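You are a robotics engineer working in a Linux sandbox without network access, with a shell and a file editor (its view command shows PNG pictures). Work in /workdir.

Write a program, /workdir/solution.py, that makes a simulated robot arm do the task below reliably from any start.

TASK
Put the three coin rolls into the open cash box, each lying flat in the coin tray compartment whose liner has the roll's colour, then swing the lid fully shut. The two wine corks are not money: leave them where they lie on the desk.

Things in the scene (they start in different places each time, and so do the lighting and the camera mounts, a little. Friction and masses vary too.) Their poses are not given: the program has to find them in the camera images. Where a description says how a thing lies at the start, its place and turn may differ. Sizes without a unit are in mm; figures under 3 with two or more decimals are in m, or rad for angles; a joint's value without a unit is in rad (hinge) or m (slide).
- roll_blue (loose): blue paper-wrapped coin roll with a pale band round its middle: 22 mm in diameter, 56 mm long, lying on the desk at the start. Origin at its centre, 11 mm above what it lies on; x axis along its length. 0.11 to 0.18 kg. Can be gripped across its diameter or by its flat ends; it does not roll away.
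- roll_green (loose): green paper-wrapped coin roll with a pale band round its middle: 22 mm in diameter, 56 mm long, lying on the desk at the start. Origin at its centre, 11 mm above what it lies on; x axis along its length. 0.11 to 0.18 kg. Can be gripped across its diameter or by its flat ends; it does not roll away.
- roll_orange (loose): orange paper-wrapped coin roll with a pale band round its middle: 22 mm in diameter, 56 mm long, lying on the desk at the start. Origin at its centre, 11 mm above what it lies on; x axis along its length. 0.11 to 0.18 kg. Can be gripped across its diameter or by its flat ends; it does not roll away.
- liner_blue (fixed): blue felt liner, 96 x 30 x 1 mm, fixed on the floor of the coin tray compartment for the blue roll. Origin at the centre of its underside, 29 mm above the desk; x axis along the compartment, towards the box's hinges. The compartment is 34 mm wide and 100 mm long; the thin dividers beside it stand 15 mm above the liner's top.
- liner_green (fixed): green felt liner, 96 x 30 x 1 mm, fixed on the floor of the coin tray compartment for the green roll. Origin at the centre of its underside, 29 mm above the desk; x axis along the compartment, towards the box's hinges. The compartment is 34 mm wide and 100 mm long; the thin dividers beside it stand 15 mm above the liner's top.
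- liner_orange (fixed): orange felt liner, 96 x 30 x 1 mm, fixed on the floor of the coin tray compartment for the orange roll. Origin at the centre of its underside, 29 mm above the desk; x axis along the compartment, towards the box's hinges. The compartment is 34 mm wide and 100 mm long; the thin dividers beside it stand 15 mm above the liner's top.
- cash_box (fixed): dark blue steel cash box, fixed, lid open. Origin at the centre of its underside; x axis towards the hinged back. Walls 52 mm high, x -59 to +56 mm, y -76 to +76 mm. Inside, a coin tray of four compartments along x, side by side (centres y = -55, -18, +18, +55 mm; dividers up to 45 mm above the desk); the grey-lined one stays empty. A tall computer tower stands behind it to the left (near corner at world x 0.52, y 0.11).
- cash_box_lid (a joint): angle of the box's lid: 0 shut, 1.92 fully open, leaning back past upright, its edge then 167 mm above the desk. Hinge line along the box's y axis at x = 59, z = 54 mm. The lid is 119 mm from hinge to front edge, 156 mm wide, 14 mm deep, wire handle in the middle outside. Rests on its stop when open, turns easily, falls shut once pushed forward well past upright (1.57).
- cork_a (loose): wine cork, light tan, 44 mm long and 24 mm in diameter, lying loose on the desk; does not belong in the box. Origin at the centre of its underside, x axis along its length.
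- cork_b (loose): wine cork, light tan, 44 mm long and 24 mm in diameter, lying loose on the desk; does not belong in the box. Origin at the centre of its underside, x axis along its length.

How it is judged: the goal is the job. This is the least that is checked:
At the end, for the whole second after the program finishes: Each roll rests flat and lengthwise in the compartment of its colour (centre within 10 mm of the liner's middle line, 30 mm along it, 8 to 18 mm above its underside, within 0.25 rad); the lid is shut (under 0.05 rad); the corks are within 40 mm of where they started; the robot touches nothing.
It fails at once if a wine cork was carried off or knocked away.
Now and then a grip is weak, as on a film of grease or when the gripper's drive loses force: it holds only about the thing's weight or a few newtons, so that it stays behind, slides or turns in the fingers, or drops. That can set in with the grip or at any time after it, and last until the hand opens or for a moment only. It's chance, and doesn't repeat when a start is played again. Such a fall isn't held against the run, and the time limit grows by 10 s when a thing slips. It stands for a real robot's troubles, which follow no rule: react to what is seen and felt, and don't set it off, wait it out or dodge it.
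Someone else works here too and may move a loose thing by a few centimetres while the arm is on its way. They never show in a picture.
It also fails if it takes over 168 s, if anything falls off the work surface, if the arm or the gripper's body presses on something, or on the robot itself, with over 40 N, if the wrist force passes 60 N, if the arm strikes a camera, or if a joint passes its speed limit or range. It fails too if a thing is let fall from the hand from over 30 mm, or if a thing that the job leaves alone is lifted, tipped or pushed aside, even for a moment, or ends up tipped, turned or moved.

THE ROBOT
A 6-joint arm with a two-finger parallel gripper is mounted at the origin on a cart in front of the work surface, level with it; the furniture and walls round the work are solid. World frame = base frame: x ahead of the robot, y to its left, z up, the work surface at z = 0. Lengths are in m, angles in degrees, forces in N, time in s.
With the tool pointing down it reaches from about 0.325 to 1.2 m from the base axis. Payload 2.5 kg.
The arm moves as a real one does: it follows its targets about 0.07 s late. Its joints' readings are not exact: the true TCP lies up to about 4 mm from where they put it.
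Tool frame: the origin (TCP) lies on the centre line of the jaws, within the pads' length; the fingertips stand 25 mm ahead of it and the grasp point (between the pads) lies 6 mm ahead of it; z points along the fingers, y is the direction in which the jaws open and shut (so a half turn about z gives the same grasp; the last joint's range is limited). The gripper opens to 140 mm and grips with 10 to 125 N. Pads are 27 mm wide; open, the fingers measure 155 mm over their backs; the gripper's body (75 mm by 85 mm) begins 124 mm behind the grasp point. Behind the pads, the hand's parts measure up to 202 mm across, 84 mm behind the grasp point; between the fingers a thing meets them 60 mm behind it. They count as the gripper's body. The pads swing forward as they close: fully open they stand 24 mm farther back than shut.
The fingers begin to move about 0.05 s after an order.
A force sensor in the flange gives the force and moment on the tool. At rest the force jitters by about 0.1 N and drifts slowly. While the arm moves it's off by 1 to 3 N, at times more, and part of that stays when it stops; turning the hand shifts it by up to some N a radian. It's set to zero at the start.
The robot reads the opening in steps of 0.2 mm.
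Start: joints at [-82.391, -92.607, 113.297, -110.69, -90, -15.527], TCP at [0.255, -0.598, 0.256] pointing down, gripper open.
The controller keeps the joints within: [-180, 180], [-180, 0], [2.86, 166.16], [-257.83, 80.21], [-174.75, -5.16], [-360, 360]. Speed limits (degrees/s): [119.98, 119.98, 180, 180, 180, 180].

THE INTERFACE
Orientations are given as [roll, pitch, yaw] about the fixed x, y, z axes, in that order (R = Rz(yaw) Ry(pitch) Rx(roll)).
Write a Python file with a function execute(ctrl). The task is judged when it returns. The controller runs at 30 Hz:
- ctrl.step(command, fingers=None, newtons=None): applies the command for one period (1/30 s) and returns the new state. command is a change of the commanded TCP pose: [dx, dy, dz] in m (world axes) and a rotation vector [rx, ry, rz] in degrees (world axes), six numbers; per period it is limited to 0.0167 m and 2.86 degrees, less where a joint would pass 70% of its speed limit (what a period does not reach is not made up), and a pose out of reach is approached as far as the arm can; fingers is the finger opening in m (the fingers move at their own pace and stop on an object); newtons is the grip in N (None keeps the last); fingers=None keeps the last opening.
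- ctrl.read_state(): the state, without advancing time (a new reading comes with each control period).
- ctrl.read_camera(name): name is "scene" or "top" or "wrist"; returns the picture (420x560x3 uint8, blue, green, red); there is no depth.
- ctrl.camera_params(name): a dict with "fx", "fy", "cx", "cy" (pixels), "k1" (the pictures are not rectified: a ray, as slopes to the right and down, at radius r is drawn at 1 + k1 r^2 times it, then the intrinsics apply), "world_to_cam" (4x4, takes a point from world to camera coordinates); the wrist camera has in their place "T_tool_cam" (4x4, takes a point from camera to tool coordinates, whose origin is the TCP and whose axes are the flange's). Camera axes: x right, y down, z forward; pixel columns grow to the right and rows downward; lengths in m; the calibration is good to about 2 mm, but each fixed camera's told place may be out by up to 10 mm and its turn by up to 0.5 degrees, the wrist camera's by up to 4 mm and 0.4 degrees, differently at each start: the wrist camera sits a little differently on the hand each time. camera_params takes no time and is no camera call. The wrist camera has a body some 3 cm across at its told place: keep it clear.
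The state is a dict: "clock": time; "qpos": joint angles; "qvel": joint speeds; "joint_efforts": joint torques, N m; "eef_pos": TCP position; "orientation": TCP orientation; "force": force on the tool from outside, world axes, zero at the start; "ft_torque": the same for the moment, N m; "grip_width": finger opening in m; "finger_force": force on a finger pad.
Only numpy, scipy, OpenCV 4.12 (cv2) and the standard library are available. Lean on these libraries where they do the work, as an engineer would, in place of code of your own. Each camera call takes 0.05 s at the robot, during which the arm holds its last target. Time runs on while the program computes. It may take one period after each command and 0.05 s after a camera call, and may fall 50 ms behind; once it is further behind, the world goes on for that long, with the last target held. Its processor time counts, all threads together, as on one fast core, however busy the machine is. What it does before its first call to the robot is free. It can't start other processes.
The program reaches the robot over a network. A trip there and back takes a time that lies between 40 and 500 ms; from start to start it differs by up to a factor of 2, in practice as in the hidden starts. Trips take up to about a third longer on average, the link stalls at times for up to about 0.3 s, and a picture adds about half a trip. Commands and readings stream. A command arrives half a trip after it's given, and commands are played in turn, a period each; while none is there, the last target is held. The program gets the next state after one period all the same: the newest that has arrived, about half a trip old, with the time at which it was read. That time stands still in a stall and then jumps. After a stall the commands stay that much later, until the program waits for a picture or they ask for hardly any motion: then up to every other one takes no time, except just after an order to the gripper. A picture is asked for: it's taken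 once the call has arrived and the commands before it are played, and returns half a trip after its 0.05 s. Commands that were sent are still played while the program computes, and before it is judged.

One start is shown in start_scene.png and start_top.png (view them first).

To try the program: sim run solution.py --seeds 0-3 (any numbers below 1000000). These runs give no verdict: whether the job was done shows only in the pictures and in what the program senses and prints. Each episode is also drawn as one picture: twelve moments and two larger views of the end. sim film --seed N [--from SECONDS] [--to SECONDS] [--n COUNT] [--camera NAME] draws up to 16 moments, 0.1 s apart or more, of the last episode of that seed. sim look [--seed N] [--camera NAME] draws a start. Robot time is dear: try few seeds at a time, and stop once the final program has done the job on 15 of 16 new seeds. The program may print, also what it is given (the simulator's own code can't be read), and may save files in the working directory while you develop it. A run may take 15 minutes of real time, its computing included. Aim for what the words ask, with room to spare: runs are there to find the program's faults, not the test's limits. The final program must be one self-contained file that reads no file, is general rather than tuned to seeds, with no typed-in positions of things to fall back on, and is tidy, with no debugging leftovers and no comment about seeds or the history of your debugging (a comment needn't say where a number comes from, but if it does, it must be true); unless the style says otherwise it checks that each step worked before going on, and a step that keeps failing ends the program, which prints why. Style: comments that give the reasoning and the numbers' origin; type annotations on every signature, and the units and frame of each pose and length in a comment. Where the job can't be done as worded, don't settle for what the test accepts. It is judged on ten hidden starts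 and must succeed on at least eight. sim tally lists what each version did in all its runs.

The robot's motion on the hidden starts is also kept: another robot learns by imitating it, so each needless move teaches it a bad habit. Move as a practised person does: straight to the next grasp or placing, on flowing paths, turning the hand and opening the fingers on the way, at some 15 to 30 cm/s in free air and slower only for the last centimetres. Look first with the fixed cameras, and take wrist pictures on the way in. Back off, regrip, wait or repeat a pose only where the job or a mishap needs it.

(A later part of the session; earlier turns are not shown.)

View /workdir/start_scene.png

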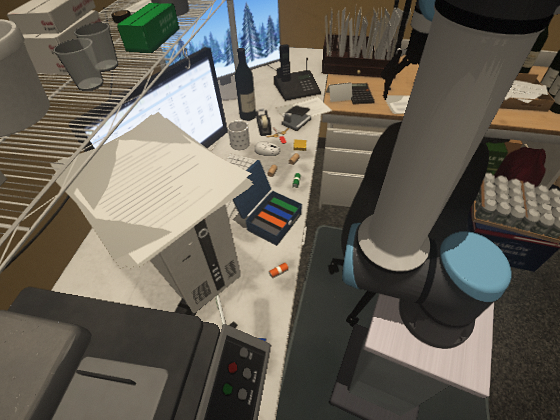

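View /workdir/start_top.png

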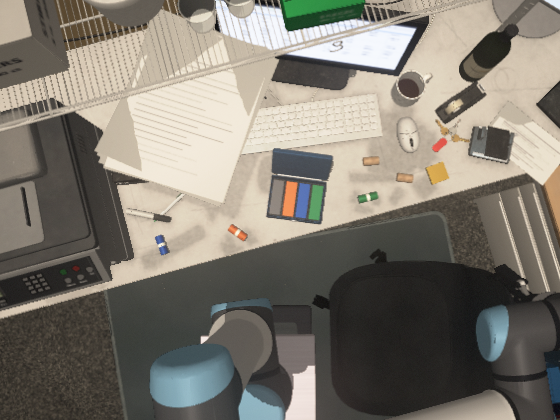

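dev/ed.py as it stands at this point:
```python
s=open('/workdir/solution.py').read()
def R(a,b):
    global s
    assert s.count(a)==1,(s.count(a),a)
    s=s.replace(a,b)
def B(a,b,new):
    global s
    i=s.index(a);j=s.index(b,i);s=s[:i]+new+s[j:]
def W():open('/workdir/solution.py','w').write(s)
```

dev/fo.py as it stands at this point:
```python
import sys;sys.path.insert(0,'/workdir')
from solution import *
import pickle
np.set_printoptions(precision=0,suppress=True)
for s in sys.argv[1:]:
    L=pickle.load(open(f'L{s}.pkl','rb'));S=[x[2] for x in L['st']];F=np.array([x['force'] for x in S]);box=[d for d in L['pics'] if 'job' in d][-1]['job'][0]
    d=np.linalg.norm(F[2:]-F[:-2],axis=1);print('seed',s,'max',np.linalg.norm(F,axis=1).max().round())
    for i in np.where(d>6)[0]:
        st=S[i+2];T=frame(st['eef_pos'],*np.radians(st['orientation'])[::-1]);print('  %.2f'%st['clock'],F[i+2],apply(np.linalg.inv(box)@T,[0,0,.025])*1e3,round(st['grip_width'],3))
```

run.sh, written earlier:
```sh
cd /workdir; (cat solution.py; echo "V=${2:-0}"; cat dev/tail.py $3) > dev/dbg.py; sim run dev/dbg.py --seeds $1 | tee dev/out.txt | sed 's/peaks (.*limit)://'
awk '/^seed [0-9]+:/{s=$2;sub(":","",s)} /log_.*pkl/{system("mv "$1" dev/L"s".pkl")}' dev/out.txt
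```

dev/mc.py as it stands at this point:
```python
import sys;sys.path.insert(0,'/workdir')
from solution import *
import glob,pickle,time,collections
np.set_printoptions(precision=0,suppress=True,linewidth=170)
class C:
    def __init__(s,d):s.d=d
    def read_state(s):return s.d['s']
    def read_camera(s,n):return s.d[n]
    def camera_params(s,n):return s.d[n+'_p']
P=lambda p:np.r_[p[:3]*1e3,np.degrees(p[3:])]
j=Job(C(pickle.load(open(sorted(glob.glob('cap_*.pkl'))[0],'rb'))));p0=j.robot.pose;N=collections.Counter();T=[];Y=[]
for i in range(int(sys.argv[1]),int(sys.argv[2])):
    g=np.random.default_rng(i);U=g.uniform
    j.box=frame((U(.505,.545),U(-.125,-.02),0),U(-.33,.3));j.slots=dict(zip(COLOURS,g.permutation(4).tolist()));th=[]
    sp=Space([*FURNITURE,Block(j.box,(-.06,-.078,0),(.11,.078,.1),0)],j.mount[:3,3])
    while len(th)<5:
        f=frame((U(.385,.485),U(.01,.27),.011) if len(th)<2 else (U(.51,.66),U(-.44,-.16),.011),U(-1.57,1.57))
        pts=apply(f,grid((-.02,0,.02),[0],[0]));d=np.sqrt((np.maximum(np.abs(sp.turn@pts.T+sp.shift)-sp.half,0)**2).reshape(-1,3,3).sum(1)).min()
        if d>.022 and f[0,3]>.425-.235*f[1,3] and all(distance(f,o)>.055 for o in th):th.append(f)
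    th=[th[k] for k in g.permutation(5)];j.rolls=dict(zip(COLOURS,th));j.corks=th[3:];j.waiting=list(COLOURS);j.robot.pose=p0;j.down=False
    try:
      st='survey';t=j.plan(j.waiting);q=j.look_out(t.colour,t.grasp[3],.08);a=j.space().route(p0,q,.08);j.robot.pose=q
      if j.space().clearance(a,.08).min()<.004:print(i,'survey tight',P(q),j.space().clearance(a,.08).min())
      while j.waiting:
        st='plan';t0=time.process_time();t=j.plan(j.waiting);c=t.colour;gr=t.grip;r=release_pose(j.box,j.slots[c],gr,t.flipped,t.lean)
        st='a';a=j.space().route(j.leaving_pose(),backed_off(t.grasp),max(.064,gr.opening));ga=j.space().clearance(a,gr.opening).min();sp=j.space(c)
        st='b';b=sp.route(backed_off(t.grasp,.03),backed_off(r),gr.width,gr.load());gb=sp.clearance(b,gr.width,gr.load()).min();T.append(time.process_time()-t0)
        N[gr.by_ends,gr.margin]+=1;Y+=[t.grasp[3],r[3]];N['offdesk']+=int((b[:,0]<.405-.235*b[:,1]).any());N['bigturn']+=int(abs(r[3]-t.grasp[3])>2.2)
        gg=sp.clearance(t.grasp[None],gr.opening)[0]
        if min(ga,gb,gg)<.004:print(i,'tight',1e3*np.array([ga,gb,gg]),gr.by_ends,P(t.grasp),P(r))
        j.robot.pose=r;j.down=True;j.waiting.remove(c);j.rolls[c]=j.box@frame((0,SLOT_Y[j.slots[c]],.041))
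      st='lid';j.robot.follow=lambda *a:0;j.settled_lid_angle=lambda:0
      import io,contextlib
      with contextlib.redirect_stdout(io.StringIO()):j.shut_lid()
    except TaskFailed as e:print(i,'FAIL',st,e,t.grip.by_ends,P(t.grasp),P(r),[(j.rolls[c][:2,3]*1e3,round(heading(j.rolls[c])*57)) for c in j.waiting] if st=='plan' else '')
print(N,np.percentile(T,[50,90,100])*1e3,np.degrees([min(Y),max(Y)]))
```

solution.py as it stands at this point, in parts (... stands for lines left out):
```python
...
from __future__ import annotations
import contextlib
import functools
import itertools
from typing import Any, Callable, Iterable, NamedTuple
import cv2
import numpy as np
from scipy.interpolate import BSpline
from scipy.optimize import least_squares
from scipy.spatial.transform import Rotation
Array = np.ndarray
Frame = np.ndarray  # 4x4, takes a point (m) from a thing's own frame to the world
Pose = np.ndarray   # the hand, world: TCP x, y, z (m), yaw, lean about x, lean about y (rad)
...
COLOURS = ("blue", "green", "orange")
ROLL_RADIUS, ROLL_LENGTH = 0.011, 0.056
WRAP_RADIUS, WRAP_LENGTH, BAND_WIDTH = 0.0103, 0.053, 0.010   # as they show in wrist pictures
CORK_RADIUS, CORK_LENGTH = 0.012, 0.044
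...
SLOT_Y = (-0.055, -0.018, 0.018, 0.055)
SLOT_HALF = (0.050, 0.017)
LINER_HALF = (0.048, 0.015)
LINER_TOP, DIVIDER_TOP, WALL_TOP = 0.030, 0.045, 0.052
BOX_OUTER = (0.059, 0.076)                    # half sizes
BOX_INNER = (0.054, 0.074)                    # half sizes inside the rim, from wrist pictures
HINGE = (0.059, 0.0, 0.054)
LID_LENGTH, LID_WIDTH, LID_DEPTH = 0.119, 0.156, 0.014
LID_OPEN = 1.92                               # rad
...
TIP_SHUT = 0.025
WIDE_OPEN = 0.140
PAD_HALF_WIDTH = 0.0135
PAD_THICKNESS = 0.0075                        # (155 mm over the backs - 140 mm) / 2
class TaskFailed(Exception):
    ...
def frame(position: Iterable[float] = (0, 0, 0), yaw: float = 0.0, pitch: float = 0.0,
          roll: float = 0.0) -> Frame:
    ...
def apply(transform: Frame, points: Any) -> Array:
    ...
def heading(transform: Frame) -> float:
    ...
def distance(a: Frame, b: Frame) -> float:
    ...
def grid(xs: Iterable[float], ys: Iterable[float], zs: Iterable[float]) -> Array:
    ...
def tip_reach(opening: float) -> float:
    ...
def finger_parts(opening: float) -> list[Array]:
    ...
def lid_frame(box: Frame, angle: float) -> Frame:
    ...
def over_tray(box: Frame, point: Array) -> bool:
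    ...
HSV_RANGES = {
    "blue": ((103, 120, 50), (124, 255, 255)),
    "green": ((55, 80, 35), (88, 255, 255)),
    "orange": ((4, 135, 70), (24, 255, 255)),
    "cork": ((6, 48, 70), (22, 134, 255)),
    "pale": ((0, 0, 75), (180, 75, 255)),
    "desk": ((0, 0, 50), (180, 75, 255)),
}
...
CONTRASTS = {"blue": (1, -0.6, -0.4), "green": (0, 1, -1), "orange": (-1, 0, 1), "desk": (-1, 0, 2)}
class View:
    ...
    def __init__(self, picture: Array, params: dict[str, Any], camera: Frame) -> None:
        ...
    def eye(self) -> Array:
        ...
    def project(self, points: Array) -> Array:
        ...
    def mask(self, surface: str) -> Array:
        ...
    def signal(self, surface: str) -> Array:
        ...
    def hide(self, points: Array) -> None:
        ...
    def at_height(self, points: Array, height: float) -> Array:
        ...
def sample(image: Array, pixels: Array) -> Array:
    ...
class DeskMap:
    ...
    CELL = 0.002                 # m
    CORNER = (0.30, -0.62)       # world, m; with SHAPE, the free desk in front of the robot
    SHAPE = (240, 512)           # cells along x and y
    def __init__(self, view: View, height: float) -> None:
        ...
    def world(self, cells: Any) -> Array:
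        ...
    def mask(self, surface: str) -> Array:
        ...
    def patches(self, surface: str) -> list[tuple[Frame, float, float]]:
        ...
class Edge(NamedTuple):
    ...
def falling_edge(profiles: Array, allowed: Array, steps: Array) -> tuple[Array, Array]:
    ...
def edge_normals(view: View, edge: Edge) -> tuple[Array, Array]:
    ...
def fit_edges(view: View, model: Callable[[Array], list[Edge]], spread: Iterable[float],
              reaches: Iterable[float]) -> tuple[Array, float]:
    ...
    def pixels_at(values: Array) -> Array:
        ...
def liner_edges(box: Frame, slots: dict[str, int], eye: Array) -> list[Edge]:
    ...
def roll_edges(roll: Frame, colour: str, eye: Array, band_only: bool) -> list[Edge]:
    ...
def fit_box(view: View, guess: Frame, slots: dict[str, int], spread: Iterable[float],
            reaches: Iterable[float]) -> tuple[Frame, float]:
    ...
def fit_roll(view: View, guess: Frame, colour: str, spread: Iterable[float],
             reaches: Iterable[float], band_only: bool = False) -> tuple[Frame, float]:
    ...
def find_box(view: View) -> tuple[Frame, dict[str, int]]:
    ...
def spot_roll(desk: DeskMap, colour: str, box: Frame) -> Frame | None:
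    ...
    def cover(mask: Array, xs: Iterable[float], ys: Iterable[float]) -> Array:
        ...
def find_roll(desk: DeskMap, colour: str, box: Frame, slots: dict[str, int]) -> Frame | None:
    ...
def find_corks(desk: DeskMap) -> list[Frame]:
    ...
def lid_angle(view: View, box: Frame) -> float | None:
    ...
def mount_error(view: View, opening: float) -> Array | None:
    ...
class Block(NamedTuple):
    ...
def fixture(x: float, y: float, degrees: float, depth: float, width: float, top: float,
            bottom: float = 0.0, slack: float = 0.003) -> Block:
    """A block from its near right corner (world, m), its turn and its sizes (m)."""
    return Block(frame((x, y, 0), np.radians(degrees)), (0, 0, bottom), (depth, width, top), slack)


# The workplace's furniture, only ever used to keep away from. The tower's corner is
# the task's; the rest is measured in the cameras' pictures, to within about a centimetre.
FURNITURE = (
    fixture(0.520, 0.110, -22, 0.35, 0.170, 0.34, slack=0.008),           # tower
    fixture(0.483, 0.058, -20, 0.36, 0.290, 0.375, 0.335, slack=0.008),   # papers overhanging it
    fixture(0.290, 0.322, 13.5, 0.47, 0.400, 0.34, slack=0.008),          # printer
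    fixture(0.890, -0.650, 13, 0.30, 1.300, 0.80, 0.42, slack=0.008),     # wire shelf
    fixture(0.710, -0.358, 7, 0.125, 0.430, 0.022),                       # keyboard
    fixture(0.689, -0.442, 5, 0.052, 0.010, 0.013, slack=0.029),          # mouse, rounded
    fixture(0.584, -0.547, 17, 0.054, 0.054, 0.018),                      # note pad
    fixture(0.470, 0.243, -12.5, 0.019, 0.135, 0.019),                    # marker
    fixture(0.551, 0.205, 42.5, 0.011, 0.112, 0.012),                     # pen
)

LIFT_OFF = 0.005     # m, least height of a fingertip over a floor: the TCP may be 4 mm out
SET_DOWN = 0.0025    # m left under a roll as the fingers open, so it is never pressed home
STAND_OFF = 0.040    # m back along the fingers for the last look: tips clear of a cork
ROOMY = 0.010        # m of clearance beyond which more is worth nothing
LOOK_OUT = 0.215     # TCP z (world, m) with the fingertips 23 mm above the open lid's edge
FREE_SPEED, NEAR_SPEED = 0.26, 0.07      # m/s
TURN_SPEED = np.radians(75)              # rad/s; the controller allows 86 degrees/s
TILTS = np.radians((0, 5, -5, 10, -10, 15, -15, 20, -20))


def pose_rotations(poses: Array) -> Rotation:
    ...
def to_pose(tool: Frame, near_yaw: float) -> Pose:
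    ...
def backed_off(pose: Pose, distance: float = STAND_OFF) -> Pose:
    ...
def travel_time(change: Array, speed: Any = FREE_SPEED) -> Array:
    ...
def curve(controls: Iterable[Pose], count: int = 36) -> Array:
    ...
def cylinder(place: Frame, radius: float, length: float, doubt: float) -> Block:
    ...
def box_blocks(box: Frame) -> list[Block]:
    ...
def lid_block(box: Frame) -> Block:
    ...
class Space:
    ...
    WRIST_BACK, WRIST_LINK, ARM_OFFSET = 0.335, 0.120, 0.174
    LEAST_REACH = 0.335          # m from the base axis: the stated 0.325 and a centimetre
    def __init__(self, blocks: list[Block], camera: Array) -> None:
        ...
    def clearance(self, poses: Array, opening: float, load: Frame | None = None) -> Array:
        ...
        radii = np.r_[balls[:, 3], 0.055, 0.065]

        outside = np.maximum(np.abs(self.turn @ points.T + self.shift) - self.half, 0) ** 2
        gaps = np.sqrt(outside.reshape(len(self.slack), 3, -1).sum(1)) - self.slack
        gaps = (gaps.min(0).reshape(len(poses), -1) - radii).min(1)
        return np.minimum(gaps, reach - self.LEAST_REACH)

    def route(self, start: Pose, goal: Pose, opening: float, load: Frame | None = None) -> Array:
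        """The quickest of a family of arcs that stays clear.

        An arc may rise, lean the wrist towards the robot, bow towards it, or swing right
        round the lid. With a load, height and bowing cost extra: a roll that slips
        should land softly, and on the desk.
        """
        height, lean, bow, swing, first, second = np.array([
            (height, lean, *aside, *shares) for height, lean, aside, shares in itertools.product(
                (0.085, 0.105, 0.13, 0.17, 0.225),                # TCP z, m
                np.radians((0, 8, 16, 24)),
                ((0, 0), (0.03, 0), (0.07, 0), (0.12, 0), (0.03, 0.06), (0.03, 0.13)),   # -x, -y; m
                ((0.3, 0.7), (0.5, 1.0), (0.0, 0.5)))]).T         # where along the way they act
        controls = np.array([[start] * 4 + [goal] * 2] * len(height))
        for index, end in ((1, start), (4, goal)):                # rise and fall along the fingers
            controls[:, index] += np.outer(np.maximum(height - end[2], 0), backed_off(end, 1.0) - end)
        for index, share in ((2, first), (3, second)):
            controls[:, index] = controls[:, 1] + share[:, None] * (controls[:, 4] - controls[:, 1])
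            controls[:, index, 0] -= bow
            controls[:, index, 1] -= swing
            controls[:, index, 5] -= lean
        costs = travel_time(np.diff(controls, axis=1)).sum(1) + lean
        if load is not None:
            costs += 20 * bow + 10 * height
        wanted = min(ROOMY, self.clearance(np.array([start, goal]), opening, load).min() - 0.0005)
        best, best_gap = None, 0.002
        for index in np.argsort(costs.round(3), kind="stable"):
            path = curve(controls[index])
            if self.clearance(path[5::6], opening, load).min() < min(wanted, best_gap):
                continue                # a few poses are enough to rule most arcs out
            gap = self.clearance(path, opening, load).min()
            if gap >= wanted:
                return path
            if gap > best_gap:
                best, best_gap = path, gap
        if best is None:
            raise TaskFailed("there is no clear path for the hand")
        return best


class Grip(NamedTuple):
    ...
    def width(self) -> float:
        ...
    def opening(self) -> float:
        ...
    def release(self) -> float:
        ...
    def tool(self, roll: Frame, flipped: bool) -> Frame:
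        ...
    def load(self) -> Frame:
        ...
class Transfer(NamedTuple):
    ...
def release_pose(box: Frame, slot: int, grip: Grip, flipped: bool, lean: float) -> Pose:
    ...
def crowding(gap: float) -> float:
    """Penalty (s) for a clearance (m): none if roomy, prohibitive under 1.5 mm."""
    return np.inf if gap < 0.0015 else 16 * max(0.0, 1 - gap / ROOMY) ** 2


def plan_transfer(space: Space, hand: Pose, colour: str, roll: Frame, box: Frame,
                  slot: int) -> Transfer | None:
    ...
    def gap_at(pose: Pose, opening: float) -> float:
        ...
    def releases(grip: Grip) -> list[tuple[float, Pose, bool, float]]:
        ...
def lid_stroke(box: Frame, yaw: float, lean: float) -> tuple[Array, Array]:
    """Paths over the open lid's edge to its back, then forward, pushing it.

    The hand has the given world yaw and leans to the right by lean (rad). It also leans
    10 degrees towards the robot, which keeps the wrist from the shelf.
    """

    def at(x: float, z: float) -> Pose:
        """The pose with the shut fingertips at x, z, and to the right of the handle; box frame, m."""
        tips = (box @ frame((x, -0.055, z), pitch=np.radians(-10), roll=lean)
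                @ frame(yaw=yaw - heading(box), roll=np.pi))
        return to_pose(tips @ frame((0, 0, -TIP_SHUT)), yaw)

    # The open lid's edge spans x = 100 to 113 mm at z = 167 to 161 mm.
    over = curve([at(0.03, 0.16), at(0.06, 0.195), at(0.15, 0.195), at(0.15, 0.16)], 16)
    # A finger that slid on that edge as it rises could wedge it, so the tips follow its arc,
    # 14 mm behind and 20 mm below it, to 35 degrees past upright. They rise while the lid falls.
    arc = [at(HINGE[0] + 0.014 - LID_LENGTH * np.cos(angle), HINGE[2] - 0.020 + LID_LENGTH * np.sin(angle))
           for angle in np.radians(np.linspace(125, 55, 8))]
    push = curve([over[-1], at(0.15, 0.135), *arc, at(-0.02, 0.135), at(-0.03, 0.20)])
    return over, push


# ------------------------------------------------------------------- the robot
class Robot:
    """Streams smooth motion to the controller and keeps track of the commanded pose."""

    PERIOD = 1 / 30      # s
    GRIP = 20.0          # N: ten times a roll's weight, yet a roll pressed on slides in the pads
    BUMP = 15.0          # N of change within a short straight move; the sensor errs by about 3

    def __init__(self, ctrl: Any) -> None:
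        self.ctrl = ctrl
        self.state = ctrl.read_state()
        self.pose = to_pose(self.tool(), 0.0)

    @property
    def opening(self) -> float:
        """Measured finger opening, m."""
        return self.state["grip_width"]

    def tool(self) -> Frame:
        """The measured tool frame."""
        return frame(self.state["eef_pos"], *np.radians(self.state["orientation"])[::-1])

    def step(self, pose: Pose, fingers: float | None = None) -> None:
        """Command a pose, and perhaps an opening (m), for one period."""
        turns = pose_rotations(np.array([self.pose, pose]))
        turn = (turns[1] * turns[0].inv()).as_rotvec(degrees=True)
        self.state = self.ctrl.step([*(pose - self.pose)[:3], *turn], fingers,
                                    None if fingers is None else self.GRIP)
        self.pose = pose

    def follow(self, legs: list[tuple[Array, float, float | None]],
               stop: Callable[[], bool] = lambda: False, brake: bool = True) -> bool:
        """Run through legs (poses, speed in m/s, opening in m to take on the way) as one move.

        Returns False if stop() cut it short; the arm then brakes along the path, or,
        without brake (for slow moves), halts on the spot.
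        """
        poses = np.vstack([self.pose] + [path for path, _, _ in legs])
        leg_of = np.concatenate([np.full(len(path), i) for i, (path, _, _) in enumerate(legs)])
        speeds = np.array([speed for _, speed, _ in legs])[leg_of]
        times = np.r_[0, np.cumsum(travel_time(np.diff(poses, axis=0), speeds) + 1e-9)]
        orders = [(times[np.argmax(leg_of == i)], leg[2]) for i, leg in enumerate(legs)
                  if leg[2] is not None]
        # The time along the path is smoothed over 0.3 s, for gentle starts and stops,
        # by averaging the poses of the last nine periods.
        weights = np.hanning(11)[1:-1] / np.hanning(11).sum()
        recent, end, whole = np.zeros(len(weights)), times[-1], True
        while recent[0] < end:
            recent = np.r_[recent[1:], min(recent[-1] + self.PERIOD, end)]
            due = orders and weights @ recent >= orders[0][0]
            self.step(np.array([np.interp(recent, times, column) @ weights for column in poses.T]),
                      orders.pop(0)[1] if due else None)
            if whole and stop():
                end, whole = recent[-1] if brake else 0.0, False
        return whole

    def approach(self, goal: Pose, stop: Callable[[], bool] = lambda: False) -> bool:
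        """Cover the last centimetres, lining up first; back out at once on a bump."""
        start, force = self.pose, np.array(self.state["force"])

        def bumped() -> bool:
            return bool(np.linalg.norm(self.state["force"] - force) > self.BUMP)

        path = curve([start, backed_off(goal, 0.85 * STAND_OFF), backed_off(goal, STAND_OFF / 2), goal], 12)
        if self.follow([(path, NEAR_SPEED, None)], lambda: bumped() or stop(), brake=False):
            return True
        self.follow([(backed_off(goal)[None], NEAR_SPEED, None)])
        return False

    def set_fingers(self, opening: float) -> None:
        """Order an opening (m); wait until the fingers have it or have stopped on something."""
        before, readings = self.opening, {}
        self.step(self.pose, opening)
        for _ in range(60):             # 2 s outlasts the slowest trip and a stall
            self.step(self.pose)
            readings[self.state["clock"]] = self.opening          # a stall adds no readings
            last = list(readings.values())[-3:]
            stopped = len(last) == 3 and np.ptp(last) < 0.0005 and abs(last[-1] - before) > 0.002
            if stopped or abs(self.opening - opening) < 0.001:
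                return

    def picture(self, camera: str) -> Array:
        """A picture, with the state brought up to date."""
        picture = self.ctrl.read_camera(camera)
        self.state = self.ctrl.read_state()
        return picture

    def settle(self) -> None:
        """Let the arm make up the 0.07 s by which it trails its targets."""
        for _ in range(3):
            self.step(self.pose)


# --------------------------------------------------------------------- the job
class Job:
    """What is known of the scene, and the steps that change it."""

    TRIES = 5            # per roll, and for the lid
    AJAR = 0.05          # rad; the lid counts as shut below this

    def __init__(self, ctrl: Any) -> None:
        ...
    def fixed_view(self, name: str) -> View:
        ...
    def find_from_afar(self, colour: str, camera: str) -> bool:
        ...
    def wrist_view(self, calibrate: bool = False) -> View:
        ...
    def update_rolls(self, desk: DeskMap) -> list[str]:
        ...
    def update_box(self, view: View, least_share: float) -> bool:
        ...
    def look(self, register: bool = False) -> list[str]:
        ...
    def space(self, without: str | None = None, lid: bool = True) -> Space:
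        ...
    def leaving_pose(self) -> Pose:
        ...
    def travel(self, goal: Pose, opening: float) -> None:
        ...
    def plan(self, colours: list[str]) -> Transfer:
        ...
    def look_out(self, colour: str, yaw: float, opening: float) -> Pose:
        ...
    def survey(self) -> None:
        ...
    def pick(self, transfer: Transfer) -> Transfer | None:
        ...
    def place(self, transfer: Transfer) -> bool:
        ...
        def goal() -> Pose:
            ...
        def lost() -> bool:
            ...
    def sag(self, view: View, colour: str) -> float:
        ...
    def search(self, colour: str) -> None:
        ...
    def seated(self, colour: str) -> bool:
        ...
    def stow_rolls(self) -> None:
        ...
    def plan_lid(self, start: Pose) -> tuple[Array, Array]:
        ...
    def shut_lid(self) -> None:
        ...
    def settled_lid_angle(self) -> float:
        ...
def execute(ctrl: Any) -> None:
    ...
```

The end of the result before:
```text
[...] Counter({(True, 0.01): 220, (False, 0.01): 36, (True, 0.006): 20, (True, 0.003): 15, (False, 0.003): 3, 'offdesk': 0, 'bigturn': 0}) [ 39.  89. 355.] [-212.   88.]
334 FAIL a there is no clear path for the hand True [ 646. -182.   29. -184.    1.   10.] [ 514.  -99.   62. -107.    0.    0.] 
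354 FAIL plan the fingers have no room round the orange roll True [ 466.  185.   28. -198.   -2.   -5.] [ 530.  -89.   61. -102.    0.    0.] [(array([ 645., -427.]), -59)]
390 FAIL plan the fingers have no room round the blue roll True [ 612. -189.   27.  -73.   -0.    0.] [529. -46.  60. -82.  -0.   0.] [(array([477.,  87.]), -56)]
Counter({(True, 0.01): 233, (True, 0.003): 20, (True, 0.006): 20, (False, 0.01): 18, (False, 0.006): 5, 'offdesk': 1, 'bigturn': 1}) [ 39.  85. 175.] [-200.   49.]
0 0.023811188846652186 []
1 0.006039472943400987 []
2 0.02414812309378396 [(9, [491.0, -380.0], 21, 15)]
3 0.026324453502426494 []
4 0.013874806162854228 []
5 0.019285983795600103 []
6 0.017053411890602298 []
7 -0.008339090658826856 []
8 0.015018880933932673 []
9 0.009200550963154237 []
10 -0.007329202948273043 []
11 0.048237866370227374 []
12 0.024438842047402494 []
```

```bash
cd /workdir/dev; (cat mc.py; cat <<'E'
import solution
bl=[*FURNITURE,*box_blocks(j.box),lid_block(j.box)];s=j.leaving_pose();e=backed_off(t.grasp)
for sw in(0,.06,.13):
  path=curve([s,s+.5*(e-s)-(.03,sw,0,0,0,0),e-(.03,sw,-.02,0,0,0),e+(0,0,.02,0,0,0),e])
  for k,b in enumerate(bl):
    c=Space([b],j.mount[:3,3]).clearance(path,.076)
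    if c.min()<.01:print(sw,k,(c*1e3)[::2],c[-1])
E
) > mc2.py; for k in 192 253 334; do python3 mc2.py $k $((k+1)); done
```

```text
192 FAIL a there is no clear path for the hand True [ 600. -224.   31. -184.    1.   20.] [ 545.  -10.   64. -109.    5.   -2.] 
Counter({(True, 0.01): 1, 'offdesk': 0, 'bigturn': 0}) [72. 72. 72.] [-109.  -58.]
0 3 [162. 143. 126. 109.  93.  78.  64.  51.  40.  30.  22.  16.  11.   7.   4.   2.   2.   4.] 0.005654478967189791
0 10 [20. 13.  9. 16. 29. 16. 13. 15. 22. 29. 34. 37. 40. 42. 43. 44. 44. 43.] 0.043083906173706055
0 11 [44. 16.  9. 16. 17. 14. 13. 15. 22. 29. 34. 37. 40. 42. 43. 44. 44. 43.] 0.04308389499783516
0 16 [19.  1. -3.  3. 12.  8.  4. -3. -3. -1. -3. -3. -3.  0.  4.  7. 11. 12.] 0.011442925781011581
0.06 3 [162. 148. 133. 119. 105.  91.  77.  64.  52.  42.  32.  24.  16.  10.   6.   4.   3.   4.] 0.005654478967189791
0.06 16 [19. -3. 12. 23. 29. 30. 19. 23. 25. 29. 27. 19. 10.  5.  7.  9. 11. 12.] 0.011442925781011581
0.13 3 [162. 153. 142. 131. 120. 107.  93.  80.  67.  55.  44.  33.  23.  15.   9.   5.   3.   4.] 0.005654478967189791
0.13 16 [19. -3. 35. 53. 66. 73. 82. 88. 90. 87. 78. 61. 41. 23. 12. 11. 12. 12.] 0.011442925781011581
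253 FAIL a there is no clear path for the hand True [ 644. -188.   29. -159.   -4.    9.] [ 526.   -6.   62. -106.    5.   -1.] 
Counter({(True, 0.01): 1, 'offdesk': 0, 'bigturn': 0}) [71. 71. 71.] [-106.  -49.]
0 3 [159. 142. 127. 111.  97.  83.  69.  57.  46.  36.  28.  22.  16.  12.   9.   6.   5.   6.] 0.006363103687763216
0 16 [19. -2. -3. -3. -3.  2. -3. -3. -3. -3. -3. -3. -3. -0.  4.  7. 10. 10.] 0.008074522018432617
0.06 3 [159. 147. 134. 122. 109.  96.  83.  70.  58.  48.  38.  30.  22.  16.  11.   8.   6.   6.] 0.006363103687763216
0.06 16 [19. -3. -3. -2.  6. -1. -2. -3. -3.  5. -1. -0.  2.  4.  6.  9. 11. 10.] 0.008074522018432617
0.13 3 [159. 152. 143. 134. 123. 111.  98.  85.  73.  61.  50.  39.  29.  21.  14.   9.   6.   6.] 0.006363103687763216
0.13 16 [19. -3.  5. 26. 44. 45. 49. 53. 55. 51. 45. 34. 16. 10. 10. 10. 11. 10.] 0.008074522018432617
334 FAIL a there is no clear path for the hand True [ 646. -182.   29. -184.    1.   10.] [ 514.  -99.   62. -107.    0.    0.] 
Counter({(True, 0.01): 1, 'offdesk': 0, 'bigturn': 0}) [95. 95. 95.] [-107.  -50.]
0 3 [155. 139. 124. 109.  94.  81.  67.  55.  44.  35.  27.  20.  15.  11.   7.   5.   4.   4.] 0.005214581787586214
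0 16 [20.  0. -3. -3. -3. -3. -3. -3. -3. -3. -3.  4.  9. 14. 17. 21. 24. 22.] 0.021394966170191765
0.06 3 [155. 143. 131. 119. 106.  94.  81.  68.  57.  46.  37.  29.  21.  15.  10.   6.   5.   4.] 0.005214581787586214
0.06 16 [20. -3. -3. -3.  5. -3. -3. -3. -3. -0.  9. 14. 17. 18. 20. 23. 24. 22.] 0.021394966170191765
0.13 3 [155. 148. 140. 131. 121. 109.  96.  84.  72.  60.  49.  38.  28.  19.  13.   8.   5.   5.] 0.005214581787586214
0.13 16 [20. -3. -3. 12.  7.  9. 17. 27. 29. 27. 25. 26. 25. 24. 24. 24. 25. 22.] 0.021394966170191765
```

```bash
cd /workdir/dev; python3 - <<'E'
from ed import *
R("0.80, 0.42, slack=0.008),     # wire shelf\n","0.80, 0.46, slack=0.008),     # wire shelf\n    fixture(0.795, -0.215, 13, 0.03, 0.040, 0.50, 0.42, slack=0.008),     # hook under it\n")
R('''    def route(self, start: Pose, goal: Pose, opening: float, load: Frame | None = None) -> Array:
        """The quickest of a family of arcs that stays clear.
''','''    def route(self, start: Pose, goal: Pose, opening: float, load: Frame | None = None) -> Array:
        """A clear path: one arc, or two round the lid's corner for a place behind it."""
        path, gap = self.arc(start, goal, opening, load)
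        if gap < ROOMY / 2:
            near, far = sorted((start, goal), key=lambda pose: pose[0])
            corner = np.array([near[0], far[1] - 0.06, 0.11, near[3], 0, 0])
            halves, gaps = zip(self.arc(start, corner, opening, load), self.arc(corner, goal, opening, load))
            if min(gaps) > gap + 0.001:
                path, gap = np.vstack(halves), min(gaps)
        if gap == -np.inf:
            raise TaskFailed("there is no clear path for the hand")
        return path

    def arc(self, start: Pose, goal: Pose, opening: float, load: Frame | None) -> tuple[Array, float]:
        """The quickest of a family of arcs that stays clear, and its gap (m; -inf if none does).
''')
R("best, best_gap = None, 0.002","best, best_gap = start[None], -np.inf")
R("< min(wanted, best_gap):","< min(wanted, max(best_gap, TIGHT)):")
R('''                return path
            if gap > best_gap:''','''                return path, gap
            if gap > max(best_gap, TIGHT):''')
R('''        if best is None:
            raise TaskFailed("there is no clear path for the hand")
        return best
''','        return best, best_gap\n')
R("LOOK_OUT =","TIGHT = 0.0015       # m, the least clearance accepted, on top of an obstacle's slack\nLOOK_OUT =")
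R("prohibitive under 1.5 mm","prohibitive if too tight");R("gap < 0.0015","gap < TIGHT");R("> 0.0015)","> TIGHT)")
R("    AJAR = 0.05          # rad; the lid counts as shut below this\n","""    # A shut lid reads up to 0.05 rad in the scene camera. A roll left on the dividers
    # would stand 13 mm above the hinge and prop it open by 0.11 rad or more.
    AJAR = 0.08
""")
W()
E
sed -i 's/if d>.022 and/if d>.022 and np.hypot(f[0,3]-.69,f[1,3]+.437)>.065 and/' mc.py
export OPENBLAS_NUM_THREADS=1; for k in 0 1 2 3; do python3 mc.py $((k*100)) $((k*100+100)) > mc$k.txt & done; wait; cat mc?.txt | grep -vE "tight \[ ?[0-9]+\. +([5-9]|[0-9][0-9])\. +[234]\.\]"
cat > drop.py <<'E'
# dev only: lose the roll once over the box, short of its compartment
_st=Robot.step;_pl=Job.place;D=dict(job=None,n=0,k=0)
def place(s,t):
    D['job']=(s,t)
    try:return _pl(s,t)
    finally:D['job']=None
def step(r,p,f=None):
    if D['k']:
        D['k']-=1
        if D['k']==0:f=D['w']-.012
    elif D['job'] and D['n']<1:
        s,t=D['job'];q=apply(np.linalg.inv(s.box),p[:3]);y=SLOT_Y[s.slots[t.colour]]
        if abs(q[1])<.062 and abs(q[1]-y)>.035:D['n']+=1;D['k']=4;D['w']=t.grip.width;f=t.grip.width+.006;print('DROP',t.colour,q.round(3),y)
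    _st(r,p,f)
Robot.step=step;Job.place=place
E
bash run.sh 13-16 0 dev/drop.py| grep -v "lies in its\|log_\|drawn"
```

```text
92 FAIL plan the fingers have no room round the blue roll True [435. 124.  29. -97. -10.   1.] [527. -99.  62. -96.   0.   0.] [(array([484., 214.]), 9)]
Counter({(True, 0.01): 239, (False, 0.01): 26, (True, 0.006): 18, (True, 0.003): 15, 'offdesk': 1, (False, 0.006): 1, 'bigturn': 0}) [ 41.  91. 246.] [-213.   40.]
Counter({(True, 0.01): 228, (False, 0.01): 26, (True, 0.003): 23, (True, 0.006): 21, 'offdesk': 2, 'bigturn': 2, (False, 0.006): 2}) [ 43. 101. 589.] [-239.  145.]
Counter({(True, 0.01): 225, (False, 0.01): 36, (True, 0.006): 19, (True, 0.003): 16, (False, 0.003): 4, 'offdesk': 0, 'bigturn': 0}) [ 42.  98. 566.] [-206.   88.]
319 tight [3. 4. 3.] True [ 651. -168.   30. -146.   -8.   12.] [517.  17.  63. -98.  10.  -1.]
390 FAIL plan the fingers have no room round the blue roll True [ 612. -189.   27.  -73.   -0.    0.] [529. -46.  60. -82.  -0.   0.] [(array([477.,  87.]), -56)]
Counter({(True, 0.01): 239, (True, 0.006): 20, (False, 0.01): 19, (True, 0.003): 17, (False, 0.006): 4, 'offdesk': 1, 'bigturn': 0}) [ 42.  94. 487.] [-200.   33.]
seed 13: ran (27.05 s, 0.66 s of it while the program computed)
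   {'wrist_N': 32.49, 'joint_speed': 0.35}; upsets: ['roll_blue was moved 32 mm at 1.9 s']
  printed:
    DROP blue [ 0.005 -0.056  0.096] 0.018
    the blue roll slipped out of the fingers
    16.5 look ['blue(6.6 -80.8 41.3 y0.0 p0.2)', 'orange(-4.3 0.9 41.2 y-0.1 p0.5)'] 2 [-2.  -1.5  3.9]
    16.5 plan green False 5 0.01 -10
    19.2 plan green False 5 0.01 -10
    25.6 look ['green(9.4 -2.3 41.3 y5.1 p7.1)'] 2 [-2.3 -1.5  5.2]
    stopped: the fingers have no room round the blue roll
seed 14: ran (11.38 s, 0.46 s of it while the program computed)
   {'wrist_N': 4.46, 'joint_speed': 0.32}
  printed:
    DROP blue [-0.017 -0.06   0.097] -0.018
    the blue roll slipped out of the fingers
    stopped: the fingers have no room round the blue roll
seed 15: ran (26.35 s, 0.67 s of it while the program computed)
   {'wrist_N': 48.63, 'joint_speed': 0.41}
  printed:
    DROP orange [ 0.007 -0.061  0.098] -0.018
    the orange roll slipped out of the fingers
    9.3 plan green False -10 0.01 -10
    11.5 plan green False -10 0.01 -10
    16.6 look ['green(-4.3 -3.4 41.6 y-1.8 p-2.4)'] 3 [-2.1  4.5  6.3]
    23.4 sag 2.2 0.054759999999999996 21.648579239845276
    24.9 look ['blue(-3.7 -0.2 41.0 y-0.0 p0.2)', 'orange(-0.4 -45.2 41.0 y-0.1 p-0.4)'] 3 [-1.9  4.5  4.6]
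    stopped: the fingers have no room round the orange roll
seed 16: ran (20.42 s, 0.55 s of it while the program computed)
   {'wrist_N': 2.47, 'joint_speed': 0.34}; upsets: ['roll_blue was moved 20 mm at 1.7 s']
  printed:
    4.2 look [] 2 [0.5 1.3 3.9]
    6.1 search None
    7.4 look [] 2 [0.5 1.3 4. ]
    9.3 search None
    10.7 look [] 2 [0.5 1.3 4. ]
    12.5 search None
    13.9 look [] 2 [0.5 1.3 4. ]
    15.7 search None
    17.1 look [] 2 [0.5 1.3 4. ]
    19.0 search None
    stopped: the blue roll is never where it was last seen
4 run
```

```bash
cd /workdir/dev; python3 fo.py 13 15; python3 - <<'E'
import pickle,cv2,numpy as np
t=[]
for s,ii in((13,(6,7,8,9)),(14,(3,)),(15,(3,5,6,9)),(16,(1,2,3))):
    P=pickle.load(open(f'L{s}.pkl','rb'))['pics']
    for i in ii:
        im=P[i]['im'].copy();cv2.putText(im,'%d/%d t=%.1f'%(s,i,P[i]['s']['clock']),(5,20),0,.7,(0,0,255),2);t.append(im)
        if s==14:j=P[i]['job'];print({c:(np.linalg.inv(j[0])@r)[:3,[0,3]].T.round(3).tolist() for c,r in j[2].items()},j[1],len(P))
cv2.imwrite('a.png',cv2.resize(np.vstack([np.hstack(t[i:i+4]) for i in range(0,12,4)]),None,fx=.88,fy=.88))
E
```

View /workdir/dev/a.png

```text
seed 13 max 34.0
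  4.67 [3. 4. 1.] [  34. -256.   42.] 0.076
  7.12 [ 3. -3. -2.] [  25. -190.   64.] 0.055
  12.66 [-4.  3. 19.] [-129.   92.    5.] 0.055
  12.70 [0. 1. 1.] [-129.   92.    5.] 0.055
  18.36 [ 3. -3. -0.] [-190.  170.   62.] 0.042
  18.39 [ 3. -1.  1.] [-191.  174.   62.] 0.042
  20.62 [ 1. -1. 17.] [-233.  302.    6.] 0.021
  20.69 [2. 2. 1.] [-233.  303.    6.] 0.021
  25.05 [ 3.  9. 17.] [ -4. -55.  57.] 0.021
  25.08 [ 2. 12. 32.] [ -3. -56.  56.] 0.021
  25.11 [ 2. 12. 32.] [ -2. -56.  56.] 0.021
seed 15 max 51.0
  16.02 [-9.  5. 18.] [ -4. -55.  60.] 0.021
  16.06 [-8.  8. 39.] [ -2. -56.  59.] 0.021
  16.07 [-7. 10. 42.] [ -2. -56.  59.] 0.021
  16.10 [-7. 10. 45.] [ -1. -56.  59.] 0.021
  16.16 [-8. 11. 49.] [  0. -56.  59.] 0.021
  16.72 [-3. -0.  0.] [ -3. -56.  56.] 0.027
  16.75 [-3. -0.  0.] [ -3. -56.  56.] 0.027
  22.74 [-1. -3.  5.] [  2. -29.  75.] 0.055
  22.81 [ 1. -1. -0.] [  0. -12.  76.] 0.055
  24.43 [-1. -1. 13.] [-4. 56. 39.] 0.055
  24.43 [-1. -1. 13.] [-4. 56. 39.] 0.055
Traceback (most recent call last):
  File "<stdin>", line 7, in <module>
KeyError: 'job'
```

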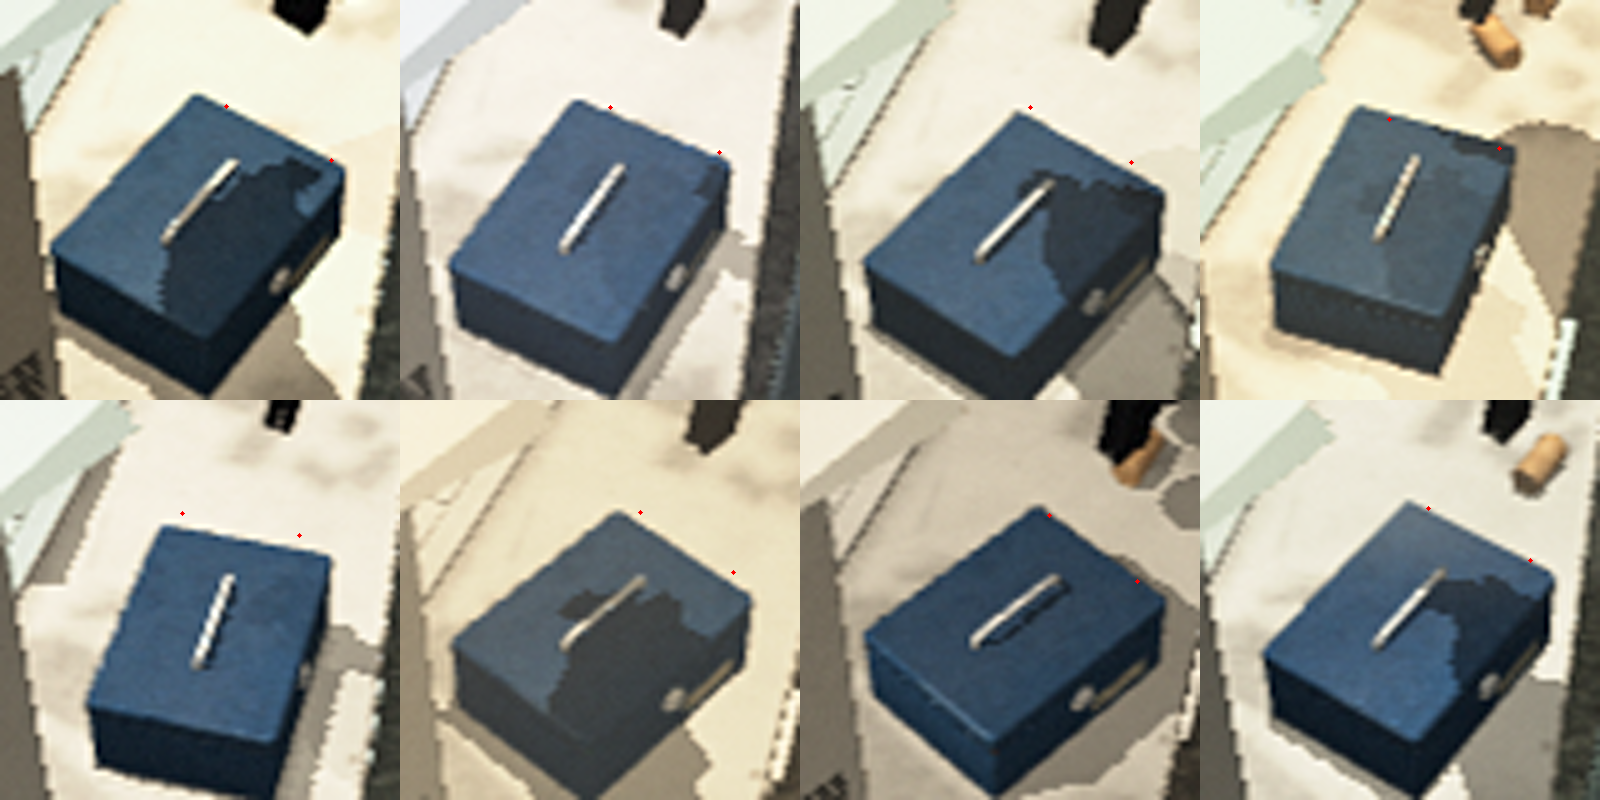

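```bash
cd /workdir/dev; python3 - <<'E'
import pickle,cv2,numpy as np
t=[]
for s,ii in((13,(6,7,8,9)),(14,(-1,)),(15,(3,5,6,9)),(16,(1,2,3))):
    P=pickle.load(open(f'L{s}.pkl','rb'))['pics']
    for i in ii:
        im=P[i]['im'].copy();cv2.putText(im,'%d/%d t=%.1f'%(s,i,P[i]['s']['clock']),(5,20),0,.7,(0,0,255),2);t.append(im)
        if s==14:j=P[i]['job'];print({c:(np.linalg.inv(j[0])@r)[:3,[0,3]].T.round(3).tolist() for c,r in j[2].items()},j[1],len(P))
cv2.imwrite('a.png',cv2.resize(np.vstack([np.hstack(t[i:i+4]) for i in range(0,12,4)]),None,fx=.88,fy=.88))
E
```

View /workdir/dev/a.png

```text
{'blue': [[0.998, -0.062, 0.009], [-0.009, -0.054, 0.043]], 'green': [[0.961, -0.277, -0.0], [0.013, -0.174, 0.011]], 'orange': [[0.514, -0.858, 0.0], [0.008, -0.255, 0.011]]} {'blue': 1, 'green': 0, 'orange': 3} 6
```

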